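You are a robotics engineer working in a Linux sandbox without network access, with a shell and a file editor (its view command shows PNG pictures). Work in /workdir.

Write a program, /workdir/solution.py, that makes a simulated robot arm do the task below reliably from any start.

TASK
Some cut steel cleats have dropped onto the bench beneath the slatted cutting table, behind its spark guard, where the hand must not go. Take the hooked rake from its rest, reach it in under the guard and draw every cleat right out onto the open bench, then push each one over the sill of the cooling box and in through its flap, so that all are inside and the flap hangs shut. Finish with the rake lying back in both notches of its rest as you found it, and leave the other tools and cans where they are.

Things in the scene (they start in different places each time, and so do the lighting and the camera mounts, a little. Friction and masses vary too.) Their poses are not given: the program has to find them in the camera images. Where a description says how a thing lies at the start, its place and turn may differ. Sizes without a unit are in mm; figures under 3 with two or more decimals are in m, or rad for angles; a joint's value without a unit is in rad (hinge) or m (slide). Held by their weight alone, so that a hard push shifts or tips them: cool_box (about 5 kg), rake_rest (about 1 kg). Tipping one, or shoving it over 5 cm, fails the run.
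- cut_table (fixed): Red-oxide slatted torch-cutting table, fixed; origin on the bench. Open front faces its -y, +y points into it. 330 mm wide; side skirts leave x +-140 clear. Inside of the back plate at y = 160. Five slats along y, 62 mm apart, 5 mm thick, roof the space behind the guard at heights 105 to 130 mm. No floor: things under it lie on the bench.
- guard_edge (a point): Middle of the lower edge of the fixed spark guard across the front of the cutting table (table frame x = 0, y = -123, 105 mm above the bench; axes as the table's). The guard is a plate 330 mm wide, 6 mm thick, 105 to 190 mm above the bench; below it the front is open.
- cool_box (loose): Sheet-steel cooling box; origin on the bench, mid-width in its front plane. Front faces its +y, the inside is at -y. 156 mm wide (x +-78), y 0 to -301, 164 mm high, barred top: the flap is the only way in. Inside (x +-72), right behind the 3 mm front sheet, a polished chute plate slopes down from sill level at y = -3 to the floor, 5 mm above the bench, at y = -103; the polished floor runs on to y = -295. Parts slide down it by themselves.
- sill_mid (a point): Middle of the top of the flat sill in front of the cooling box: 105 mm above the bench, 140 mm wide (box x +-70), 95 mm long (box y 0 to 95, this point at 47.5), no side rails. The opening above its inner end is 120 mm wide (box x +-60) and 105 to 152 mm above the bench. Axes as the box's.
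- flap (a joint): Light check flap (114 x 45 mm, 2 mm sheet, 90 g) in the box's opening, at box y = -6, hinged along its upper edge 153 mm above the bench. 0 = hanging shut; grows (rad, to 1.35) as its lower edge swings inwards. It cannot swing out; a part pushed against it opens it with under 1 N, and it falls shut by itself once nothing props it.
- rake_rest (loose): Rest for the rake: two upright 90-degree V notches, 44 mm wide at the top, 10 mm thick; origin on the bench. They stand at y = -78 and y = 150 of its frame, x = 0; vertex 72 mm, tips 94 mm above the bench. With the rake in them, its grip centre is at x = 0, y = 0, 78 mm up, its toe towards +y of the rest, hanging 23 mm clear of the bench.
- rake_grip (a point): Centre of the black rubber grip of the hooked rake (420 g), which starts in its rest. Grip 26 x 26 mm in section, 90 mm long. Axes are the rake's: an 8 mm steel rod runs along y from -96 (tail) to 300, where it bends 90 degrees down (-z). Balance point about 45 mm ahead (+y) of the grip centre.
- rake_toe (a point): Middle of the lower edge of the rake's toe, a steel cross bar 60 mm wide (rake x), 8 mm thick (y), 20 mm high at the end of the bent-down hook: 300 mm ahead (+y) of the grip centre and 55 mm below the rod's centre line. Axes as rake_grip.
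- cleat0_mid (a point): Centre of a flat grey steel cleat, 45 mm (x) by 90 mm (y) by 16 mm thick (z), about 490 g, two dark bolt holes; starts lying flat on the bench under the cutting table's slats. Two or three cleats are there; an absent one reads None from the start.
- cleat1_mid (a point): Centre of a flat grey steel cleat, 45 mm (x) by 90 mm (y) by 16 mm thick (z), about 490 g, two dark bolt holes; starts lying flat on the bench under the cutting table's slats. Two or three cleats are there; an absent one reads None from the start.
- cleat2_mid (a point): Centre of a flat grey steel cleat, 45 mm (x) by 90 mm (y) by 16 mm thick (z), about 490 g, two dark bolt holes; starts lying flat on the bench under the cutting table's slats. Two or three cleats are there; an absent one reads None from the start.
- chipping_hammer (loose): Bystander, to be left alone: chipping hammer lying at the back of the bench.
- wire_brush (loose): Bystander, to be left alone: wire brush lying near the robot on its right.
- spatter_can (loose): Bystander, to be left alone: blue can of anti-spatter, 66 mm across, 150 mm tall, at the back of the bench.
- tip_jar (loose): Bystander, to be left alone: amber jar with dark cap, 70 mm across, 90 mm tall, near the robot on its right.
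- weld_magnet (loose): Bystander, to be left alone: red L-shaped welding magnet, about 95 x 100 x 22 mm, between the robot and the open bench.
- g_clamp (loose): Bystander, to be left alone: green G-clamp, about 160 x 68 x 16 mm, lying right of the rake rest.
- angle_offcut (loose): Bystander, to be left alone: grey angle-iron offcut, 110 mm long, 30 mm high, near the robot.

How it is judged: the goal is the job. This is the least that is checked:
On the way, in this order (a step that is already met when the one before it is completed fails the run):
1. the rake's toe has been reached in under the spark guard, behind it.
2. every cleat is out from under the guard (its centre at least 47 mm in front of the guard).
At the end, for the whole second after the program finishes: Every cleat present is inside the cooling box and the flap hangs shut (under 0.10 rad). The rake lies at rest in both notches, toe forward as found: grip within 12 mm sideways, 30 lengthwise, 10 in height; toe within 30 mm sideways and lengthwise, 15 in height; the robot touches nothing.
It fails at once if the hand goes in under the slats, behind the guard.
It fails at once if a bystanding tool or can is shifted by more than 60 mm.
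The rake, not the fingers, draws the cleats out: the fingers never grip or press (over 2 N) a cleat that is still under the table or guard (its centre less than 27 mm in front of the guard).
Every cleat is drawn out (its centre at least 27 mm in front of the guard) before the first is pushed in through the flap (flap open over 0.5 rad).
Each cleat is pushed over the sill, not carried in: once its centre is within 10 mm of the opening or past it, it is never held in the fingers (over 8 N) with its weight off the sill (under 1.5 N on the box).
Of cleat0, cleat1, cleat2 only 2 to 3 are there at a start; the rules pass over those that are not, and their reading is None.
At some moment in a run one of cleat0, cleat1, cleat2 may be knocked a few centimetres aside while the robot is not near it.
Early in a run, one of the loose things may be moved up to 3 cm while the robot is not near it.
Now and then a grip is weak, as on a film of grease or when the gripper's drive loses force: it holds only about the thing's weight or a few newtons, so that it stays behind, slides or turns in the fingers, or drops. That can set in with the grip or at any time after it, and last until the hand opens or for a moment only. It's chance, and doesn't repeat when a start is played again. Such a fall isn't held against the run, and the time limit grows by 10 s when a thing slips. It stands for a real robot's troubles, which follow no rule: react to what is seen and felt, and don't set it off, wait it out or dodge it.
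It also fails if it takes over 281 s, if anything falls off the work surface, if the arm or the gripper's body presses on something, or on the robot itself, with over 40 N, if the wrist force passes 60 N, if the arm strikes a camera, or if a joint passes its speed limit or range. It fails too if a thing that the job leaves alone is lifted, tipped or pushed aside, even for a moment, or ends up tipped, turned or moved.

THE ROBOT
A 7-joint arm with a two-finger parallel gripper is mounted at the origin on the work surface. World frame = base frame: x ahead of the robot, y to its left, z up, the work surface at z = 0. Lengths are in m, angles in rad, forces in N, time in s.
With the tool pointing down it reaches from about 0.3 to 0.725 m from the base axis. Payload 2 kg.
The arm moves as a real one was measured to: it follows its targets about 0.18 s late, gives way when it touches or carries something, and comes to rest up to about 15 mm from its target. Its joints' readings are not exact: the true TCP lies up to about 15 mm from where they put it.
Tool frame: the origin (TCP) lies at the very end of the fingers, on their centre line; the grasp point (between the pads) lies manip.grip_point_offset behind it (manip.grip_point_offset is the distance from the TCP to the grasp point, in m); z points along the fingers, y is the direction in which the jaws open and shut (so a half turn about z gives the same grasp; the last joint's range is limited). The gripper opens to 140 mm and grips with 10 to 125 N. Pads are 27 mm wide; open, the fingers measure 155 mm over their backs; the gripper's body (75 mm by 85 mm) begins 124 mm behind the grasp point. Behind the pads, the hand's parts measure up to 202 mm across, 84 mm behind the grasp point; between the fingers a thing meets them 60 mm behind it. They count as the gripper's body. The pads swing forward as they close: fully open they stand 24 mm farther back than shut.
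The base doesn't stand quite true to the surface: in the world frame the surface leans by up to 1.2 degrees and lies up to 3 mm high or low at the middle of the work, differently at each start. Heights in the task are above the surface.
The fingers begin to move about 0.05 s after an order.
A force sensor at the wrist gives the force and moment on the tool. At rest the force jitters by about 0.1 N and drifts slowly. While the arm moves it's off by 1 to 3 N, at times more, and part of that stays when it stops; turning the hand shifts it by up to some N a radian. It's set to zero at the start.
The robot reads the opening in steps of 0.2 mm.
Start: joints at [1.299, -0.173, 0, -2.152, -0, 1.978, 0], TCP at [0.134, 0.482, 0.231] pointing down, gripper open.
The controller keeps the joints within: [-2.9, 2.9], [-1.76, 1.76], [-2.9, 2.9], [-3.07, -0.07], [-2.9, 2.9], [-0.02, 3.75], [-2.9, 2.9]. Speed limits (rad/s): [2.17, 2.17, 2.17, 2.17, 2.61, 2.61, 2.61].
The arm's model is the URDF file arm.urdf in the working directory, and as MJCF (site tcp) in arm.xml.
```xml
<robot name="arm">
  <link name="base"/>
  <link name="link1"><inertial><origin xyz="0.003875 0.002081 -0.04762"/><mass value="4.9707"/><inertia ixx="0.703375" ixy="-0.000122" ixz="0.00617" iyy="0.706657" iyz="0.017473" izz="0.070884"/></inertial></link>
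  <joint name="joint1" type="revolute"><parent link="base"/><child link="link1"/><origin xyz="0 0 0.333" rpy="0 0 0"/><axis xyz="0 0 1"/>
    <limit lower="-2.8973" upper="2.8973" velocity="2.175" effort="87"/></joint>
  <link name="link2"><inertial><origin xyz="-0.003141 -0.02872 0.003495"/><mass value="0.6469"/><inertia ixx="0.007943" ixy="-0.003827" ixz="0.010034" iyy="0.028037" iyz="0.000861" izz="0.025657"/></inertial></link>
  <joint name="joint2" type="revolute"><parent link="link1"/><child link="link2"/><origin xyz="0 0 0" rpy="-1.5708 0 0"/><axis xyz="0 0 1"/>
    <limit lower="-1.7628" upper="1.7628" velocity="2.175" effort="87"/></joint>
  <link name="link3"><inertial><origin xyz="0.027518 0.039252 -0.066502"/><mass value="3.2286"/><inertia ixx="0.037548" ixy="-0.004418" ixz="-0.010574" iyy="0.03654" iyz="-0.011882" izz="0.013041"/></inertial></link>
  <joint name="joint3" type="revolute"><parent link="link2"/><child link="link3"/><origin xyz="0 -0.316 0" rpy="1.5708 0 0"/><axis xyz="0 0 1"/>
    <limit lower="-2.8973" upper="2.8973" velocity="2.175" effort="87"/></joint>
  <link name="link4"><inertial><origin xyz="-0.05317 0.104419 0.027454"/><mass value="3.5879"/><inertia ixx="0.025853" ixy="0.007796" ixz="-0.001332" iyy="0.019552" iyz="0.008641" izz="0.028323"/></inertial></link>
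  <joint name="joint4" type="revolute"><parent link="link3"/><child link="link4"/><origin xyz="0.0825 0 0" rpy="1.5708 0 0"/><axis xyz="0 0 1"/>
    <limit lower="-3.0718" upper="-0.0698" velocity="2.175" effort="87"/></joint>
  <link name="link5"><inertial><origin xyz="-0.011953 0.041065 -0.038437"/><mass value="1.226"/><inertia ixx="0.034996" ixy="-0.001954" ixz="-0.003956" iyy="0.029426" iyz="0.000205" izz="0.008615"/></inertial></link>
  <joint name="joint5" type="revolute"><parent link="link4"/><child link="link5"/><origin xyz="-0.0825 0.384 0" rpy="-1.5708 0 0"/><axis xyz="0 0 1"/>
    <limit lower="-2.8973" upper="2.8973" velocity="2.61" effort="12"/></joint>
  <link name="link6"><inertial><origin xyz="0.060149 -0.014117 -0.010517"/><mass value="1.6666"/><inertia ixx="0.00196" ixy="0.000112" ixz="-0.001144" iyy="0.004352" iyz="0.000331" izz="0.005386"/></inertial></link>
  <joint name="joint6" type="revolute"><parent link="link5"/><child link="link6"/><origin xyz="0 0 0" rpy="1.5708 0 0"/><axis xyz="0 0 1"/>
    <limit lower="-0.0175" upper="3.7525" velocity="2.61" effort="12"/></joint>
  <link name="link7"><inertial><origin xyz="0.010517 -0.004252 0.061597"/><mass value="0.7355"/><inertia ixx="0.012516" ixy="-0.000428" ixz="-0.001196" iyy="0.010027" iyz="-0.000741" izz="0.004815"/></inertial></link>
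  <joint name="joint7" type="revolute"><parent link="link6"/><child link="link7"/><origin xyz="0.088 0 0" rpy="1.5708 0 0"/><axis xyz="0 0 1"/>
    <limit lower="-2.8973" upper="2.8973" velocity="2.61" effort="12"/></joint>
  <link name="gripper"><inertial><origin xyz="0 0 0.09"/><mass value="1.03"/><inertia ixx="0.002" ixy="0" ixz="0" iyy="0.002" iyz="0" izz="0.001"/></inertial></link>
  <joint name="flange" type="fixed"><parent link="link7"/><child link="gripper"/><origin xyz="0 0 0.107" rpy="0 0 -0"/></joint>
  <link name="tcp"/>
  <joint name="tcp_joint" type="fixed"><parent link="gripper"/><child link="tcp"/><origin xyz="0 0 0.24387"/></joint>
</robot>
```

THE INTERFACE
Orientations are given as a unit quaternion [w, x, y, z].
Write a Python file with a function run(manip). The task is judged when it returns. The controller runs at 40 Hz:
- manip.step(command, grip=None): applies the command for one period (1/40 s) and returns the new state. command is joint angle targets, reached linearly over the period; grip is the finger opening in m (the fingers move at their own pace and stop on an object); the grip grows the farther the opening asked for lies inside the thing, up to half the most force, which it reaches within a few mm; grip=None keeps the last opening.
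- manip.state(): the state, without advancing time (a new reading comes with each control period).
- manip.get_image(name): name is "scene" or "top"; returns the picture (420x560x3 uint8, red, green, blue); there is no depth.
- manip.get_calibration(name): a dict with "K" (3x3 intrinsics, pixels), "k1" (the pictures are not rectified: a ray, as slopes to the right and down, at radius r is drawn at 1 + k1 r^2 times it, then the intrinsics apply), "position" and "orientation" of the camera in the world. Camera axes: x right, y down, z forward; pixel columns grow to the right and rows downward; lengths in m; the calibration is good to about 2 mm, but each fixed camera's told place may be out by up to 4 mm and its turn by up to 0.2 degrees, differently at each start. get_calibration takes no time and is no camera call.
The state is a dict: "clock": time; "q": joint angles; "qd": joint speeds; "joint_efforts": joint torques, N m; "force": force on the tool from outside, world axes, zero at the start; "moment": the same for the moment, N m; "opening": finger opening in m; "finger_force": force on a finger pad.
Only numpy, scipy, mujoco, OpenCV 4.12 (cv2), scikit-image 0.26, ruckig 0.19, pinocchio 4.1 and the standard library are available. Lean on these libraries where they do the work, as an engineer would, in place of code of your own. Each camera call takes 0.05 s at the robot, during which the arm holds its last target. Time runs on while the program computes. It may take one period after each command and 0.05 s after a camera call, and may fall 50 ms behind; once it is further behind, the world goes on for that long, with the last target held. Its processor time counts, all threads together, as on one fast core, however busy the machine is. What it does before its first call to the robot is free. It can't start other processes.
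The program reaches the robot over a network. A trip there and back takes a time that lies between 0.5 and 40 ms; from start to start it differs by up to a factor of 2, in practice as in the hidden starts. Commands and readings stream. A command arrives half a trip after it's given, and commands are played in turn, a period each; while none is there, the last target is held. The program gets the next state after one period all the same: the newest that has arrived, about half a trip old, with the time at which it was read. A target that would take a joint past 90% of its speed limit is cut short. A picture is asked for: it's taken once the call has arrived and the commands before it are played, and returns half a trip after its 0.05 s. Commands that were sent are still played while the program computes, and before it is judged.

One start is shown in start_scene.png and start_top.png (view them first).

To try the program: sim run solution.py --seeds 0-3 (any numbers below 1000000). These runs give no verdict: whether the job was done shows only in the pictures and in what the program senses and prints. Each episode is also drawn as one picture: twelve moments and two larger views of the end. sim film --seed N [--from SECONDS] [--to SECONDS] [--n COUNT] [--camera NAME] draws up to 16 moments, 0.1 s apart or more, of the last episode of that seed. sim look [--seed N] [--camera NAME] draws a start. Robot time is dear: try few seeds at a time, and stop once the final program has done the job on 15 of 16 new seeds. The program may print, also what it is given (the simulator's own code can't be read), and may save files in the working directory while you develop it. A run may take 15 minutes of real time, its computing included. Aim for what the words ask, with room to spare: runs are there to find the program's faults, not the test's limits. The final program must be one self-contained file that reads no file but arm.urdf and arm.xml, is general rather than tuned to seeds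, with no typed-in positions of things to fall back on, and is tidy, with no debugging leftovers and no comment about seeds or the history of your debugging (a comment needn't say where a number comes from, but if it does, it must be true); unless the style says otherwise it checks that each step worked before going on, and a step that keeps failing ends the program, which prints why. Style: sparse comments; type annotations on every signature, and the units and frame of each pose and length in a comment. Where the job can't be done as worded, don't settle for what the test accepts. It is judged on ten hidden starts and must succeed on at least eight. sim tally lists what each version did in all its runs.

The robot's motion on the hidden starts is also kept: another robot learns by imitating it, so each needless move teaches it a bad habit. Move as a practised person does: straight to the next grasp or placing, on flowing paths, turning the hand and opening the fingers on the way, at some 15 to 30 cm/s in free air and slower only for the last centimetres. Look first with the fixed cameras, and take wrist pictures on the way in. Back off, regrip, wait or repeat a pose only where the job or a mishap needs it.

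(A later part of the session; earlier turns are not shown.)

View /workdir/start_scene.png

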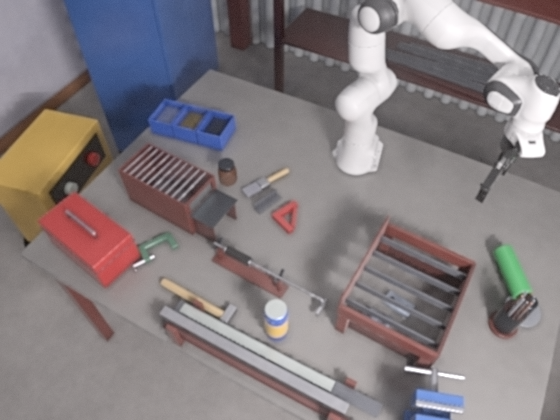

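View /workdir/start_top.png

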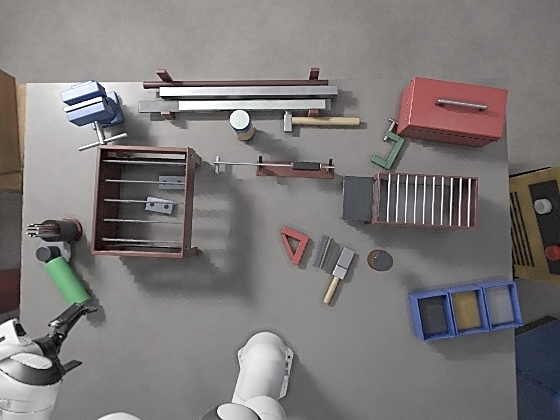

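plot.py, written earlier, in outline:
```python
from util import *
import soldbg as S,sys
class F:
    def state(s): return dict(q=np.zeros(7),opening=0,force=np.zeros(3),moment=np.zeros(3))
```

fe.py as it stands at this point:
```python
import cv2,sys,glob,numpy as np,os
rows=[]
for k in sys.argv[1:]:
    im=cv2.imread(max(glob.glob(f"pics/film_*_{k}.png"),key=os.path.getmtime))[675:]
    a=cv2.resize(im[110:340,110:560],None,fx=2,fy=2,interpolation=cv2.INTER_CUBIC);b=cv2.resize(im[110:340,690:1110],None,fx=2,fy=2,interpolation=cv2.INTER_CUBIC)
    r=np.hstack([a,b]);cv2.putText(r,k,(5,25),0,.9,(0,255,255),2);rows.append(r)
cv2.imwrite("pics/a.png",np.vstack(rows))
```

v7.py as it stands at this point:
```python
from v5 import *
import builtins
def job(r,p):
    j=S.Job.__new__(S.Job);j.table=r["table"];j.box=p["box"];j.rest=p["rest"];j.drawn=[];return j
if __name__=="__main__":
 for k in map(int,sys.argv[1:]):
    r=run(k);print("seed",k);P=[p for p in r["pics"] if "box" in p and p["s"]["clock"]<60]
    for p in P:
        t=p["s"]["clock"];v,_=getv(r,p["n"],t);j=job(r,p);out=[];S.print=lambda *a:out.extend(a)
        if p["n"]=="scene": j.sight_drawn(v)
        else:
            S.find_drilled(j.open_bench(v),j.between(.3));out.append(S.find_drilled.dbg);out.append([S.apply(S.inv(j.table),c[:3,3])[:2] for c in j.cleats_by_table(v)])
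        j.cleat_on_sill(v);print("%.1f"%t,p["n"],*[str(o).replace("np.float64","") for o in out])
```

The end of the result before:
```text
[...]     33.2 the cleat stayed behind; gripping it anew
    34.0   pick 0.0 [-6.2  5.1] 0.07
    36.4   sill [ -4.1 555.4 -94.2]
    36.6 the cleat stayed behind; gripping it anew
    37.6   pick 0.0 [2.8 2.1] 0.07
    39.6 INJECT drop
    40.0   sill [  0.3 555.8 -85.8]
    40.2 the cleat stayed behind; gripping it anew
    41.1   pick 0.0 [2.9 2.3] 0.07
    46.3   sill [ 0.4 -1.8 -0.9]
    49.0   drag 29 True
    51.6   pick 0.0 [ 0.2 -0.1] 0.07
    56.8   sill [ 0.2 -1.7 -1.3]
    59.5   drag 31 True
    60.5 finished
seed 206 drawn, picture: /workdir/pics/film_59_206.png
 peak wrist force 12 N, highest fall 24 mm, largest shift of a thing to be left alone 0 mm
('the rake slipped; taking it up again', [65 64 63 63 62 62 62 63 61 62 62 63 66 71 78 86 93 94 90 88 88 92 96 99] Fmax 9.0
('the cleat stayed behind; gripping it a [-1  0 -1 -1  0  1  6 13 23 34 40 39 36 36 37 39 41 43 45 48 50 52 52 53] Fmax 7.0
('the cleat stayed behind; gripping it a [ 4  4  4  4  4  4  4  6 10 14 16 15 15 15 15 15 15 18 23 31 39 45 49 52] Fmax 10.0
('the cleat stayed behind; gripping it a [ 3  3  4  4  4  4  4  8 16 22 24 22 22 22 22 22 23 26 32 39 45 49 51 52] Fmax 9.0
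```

```bash
cd /workdir && python - <<'E'
import sys;sys.path.insert(0,"/workdir")
from plot import *
r,L,t,T,G=series(206)
print([(round(t[i],2),round(T[i,2,3]*1000),round(L[i]["s"]["finger_force"]),round(L[i]["s"]["opening"]*1000,1),round(L[i]["s"]["force"][2],1)) for i in np.flatnonzero((t>35.45)&(t<36.3))[::1]].__repr__().replace("np.float64",""))
for k in(206,30,202,203,103,29,22):
    r,L,t,T,G=series(k);a=S.Arm(F());a.base=r["base"]
    te=[x for x,e in r["ev"] if "  touch" in e][0];i=np.searchsorted(t,te)-1;q=L[i]["s"]["q"]
    gap=float([e for x,e in r["ev"] if "  touch" in e][0].split(",")[1].strip(" )"));true=T[i,2,3]*1000-gap
    print(k,"touch",gap,"est-true at touch pose, at later grasps:",[round(a.tool_at(q,L[min(np.searchsorted(t,x+1),len(L)-1)]["err"])[2,3]*1000-true,1).item() for x,e in r["ev"] if "  pick" in e and x>te])
E
```

```text
[((35.48), 4, 0, 70.1, (-0.1)), ((35.5), 4, 0, 70.1, (0.3)), ((35.52), 4, 0, 70.1, (0.4)), ((35.55), 4, 0, 70.1, (0.1)), ((35.58), 4, 0, 70.1, (0.3)), ((35.6), 4, 0, 68.4, (0.1)), ((35.62), 4, 0, 65.7, (0.1)), ((35.65), 4, 0, 62.8, (0.1)), ((35.67), 4, 0, 59.9, (0.2)), ((35.7), 4, 0, 57.0, (-0.1)), ((35.72), 4, 0, 54.1, (0.2)), ((35.75), 4, 0, 51.5, (0.2)), ((35.78), 4, 2, 48.6, (4.1)), ((35.8), 4, 0, 45.7, (-0.4)), ((35.83), 4, 27, 43.4, (5.7)), ((35.85), 4, 58, 41.5, (9.6)), ((35.88), 4, 63, 41.3, (2.9)), ((35.9), 4, 62, 41.3, (1.0)), ((35.92), 4, 62, 41.3, (1.0)), ((35.95), 4, 62, 41.3, (1.3)), ((35.98), 4, 62, 41.3, (1.2)), ((36.0), 4, 62, 41.3, (2.2)), ((36.02), 4, 62, 41.3, (3.1)), ((36.05), 4, 49, 42.2, (-1.5)), ((36.08), 4, 22, 43.8, (-1.8)), ((36.1), 4, 16, 44.0, (-1.3)), ((36.12), 4, 13, 44.2, (-1.4)), ((36.15), 5, 13, 44.2, (-1.3)), ((36.17), 5, 12, 44.2, (-1.6)), ((36.2), 6, 12, 44.2, (-1.7)), ((36.22), 7, 12, 44.2, (-1.4)), ((36.25), 9, 11, 44.2, (-0.7)), ((36.28), 10, 10, 44.2, (-0.2))]
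206 touch -4.6 est-true at touch pose, at later grasps: [-1.0, -1.2, -1.4, -1.0]
30 touch -0.1 est-true at touch pose, at later grasps: [-0.3, -0.2, -0.3, 0.0]
202 touch -1.6 est-true at touch pose, at later grasps: [-0.4]
203 touch -0.4 est-true at touch pose, at later grasps: [-0.1]
103 touch -1.5 est-true at touch pose, at later grasps: [-0.3, -0.3]
29 touch -0.4 est-true at touch pose, at later grasps: [-0.1, -0.1, -0.2, -0.2, -0.3, -0.3, 0.5]
22 touch 1.7 est-true at touch pose, at later grasps: [0.5, 0.3, -0.1, 0.0, 0.2]
```

```bash
cd /workdir && md5sum solution.py; sim run solution.py --seeds 300-303 | grep -v -e drawn -e printed; python fe.py 300 301 302 303; sim tally | grep "as it stands"
```

View /workdir/pics/a.png

```text
bfd853ebb691a6ffd1e93598feaa701f  solution.py
seed 300: ran (61.25 s, 1.54 s of it while the program computed)
  peaks (forces smoothed over 0.04 s; joint_speed as a share of its limit): {'wrist_N': 16.36, 'joint_speed': 0.54}
    finished
seed 301: ran (44.21 s, 1.27 s of it while the program computed)
  peaks (forces smoothed over 0.04 s; joint_speed as a share of its limit): {'wrist_N': 11.89, 'joint_speed': 0.5}
    finished
seed 302: ran (67.17 s, 1.6 s of it while the program computed)
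  peaks (forces smoothed over 0.04 s; joint_speed as a share of its limit): {'wrist_N': 12.38, 'joint_speed': 0.47}
    the cleat stayed behind; gripping it anew
    finished
seed 303: ran (61.84 s, 1.52 s of it while the program computed)
  peaks (forces smoothed over 0.04 s; joint_speed as a share of its limit): {'wrist_N': 15.64, 'joint_speed': 0.5}
    finished
4 run
version 29, solution.py as it stands: 4 runs, on seeds 300-303; peak wrist force 16 N, highest fall 22 mm, largest shift of a thing to be left alone 0 mm
```

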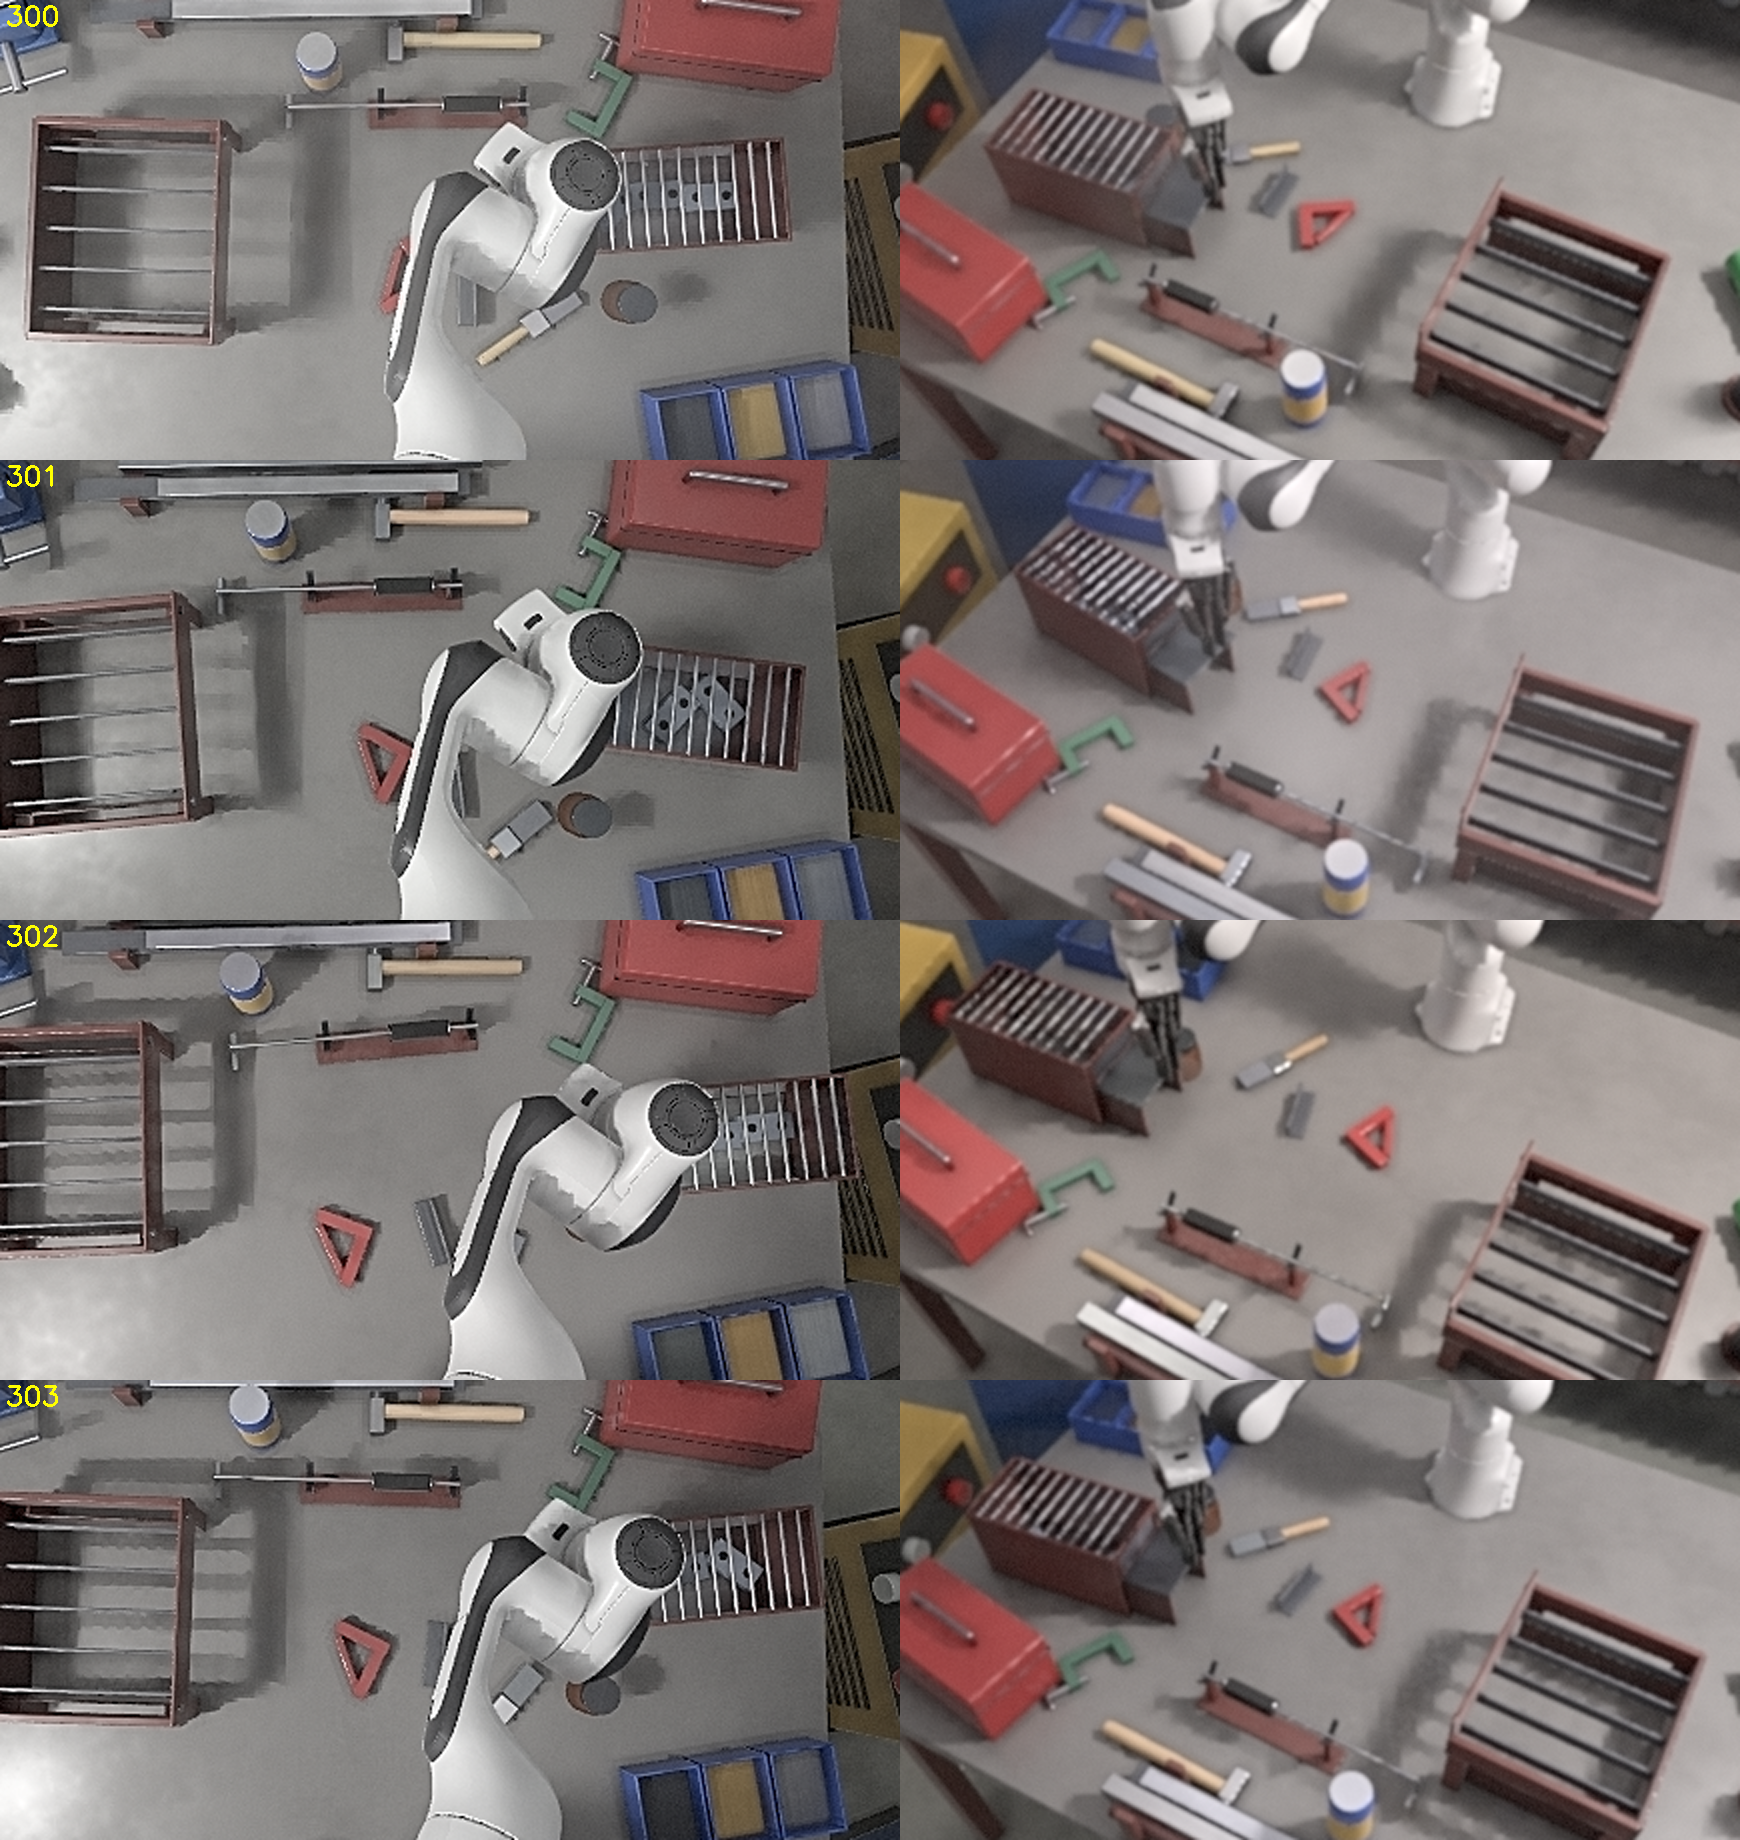

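```bash
cd /workdir && sim run solution.py --seeds 304-307 | grep -v -e drawn -e printed; python fe.py 304 305 306 307; sim tally | grep "as it stands"
```

View /workdir/pics/a.png

```text
seed 304: ran (60.76 s, 1.48 s of it while the program computed)
  peaks (forces smoothed over 0.04 s; joint_speed as a share of its limit): {'wrist_N': 15.08, 'joint_speed': 0.56}
    finished
seed 305: ran (50.22 s, 1.31 s of it while the program computed)
  peaks (forces smoothed over 0.04 s; joint_speed as a share of its limit): {'wrist_N': 12.81, 'joint_speed': 0.52}
    the cleat stayed behind; gripping it anew
    finished
seed 306: ran (64.04 s, 1.62 s of it while the program computed)
  peaks (forces smoothed over 0.04 s; joint_speed as a share of its limit): {'wrist_N': 14.38, 'joint_speed': 0.49}
    the cleat stayed behind; gripping it anew
    finished
seed 307: ran (46.11 s, 1.28 s of it while the program computed)
  peaks (forces smoothed over 0.04 s; joint_speed as a share of its limit): {'wrist_N': 11.44, 'joint_speed': 0.49}
    finished
4 run
version 29, solution.py as it stands: 8 runs, on seeds 300-307; peak wrist force 16 N, highest fall 22 mm, largest shift of a thing to be left alone 0 mm
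```

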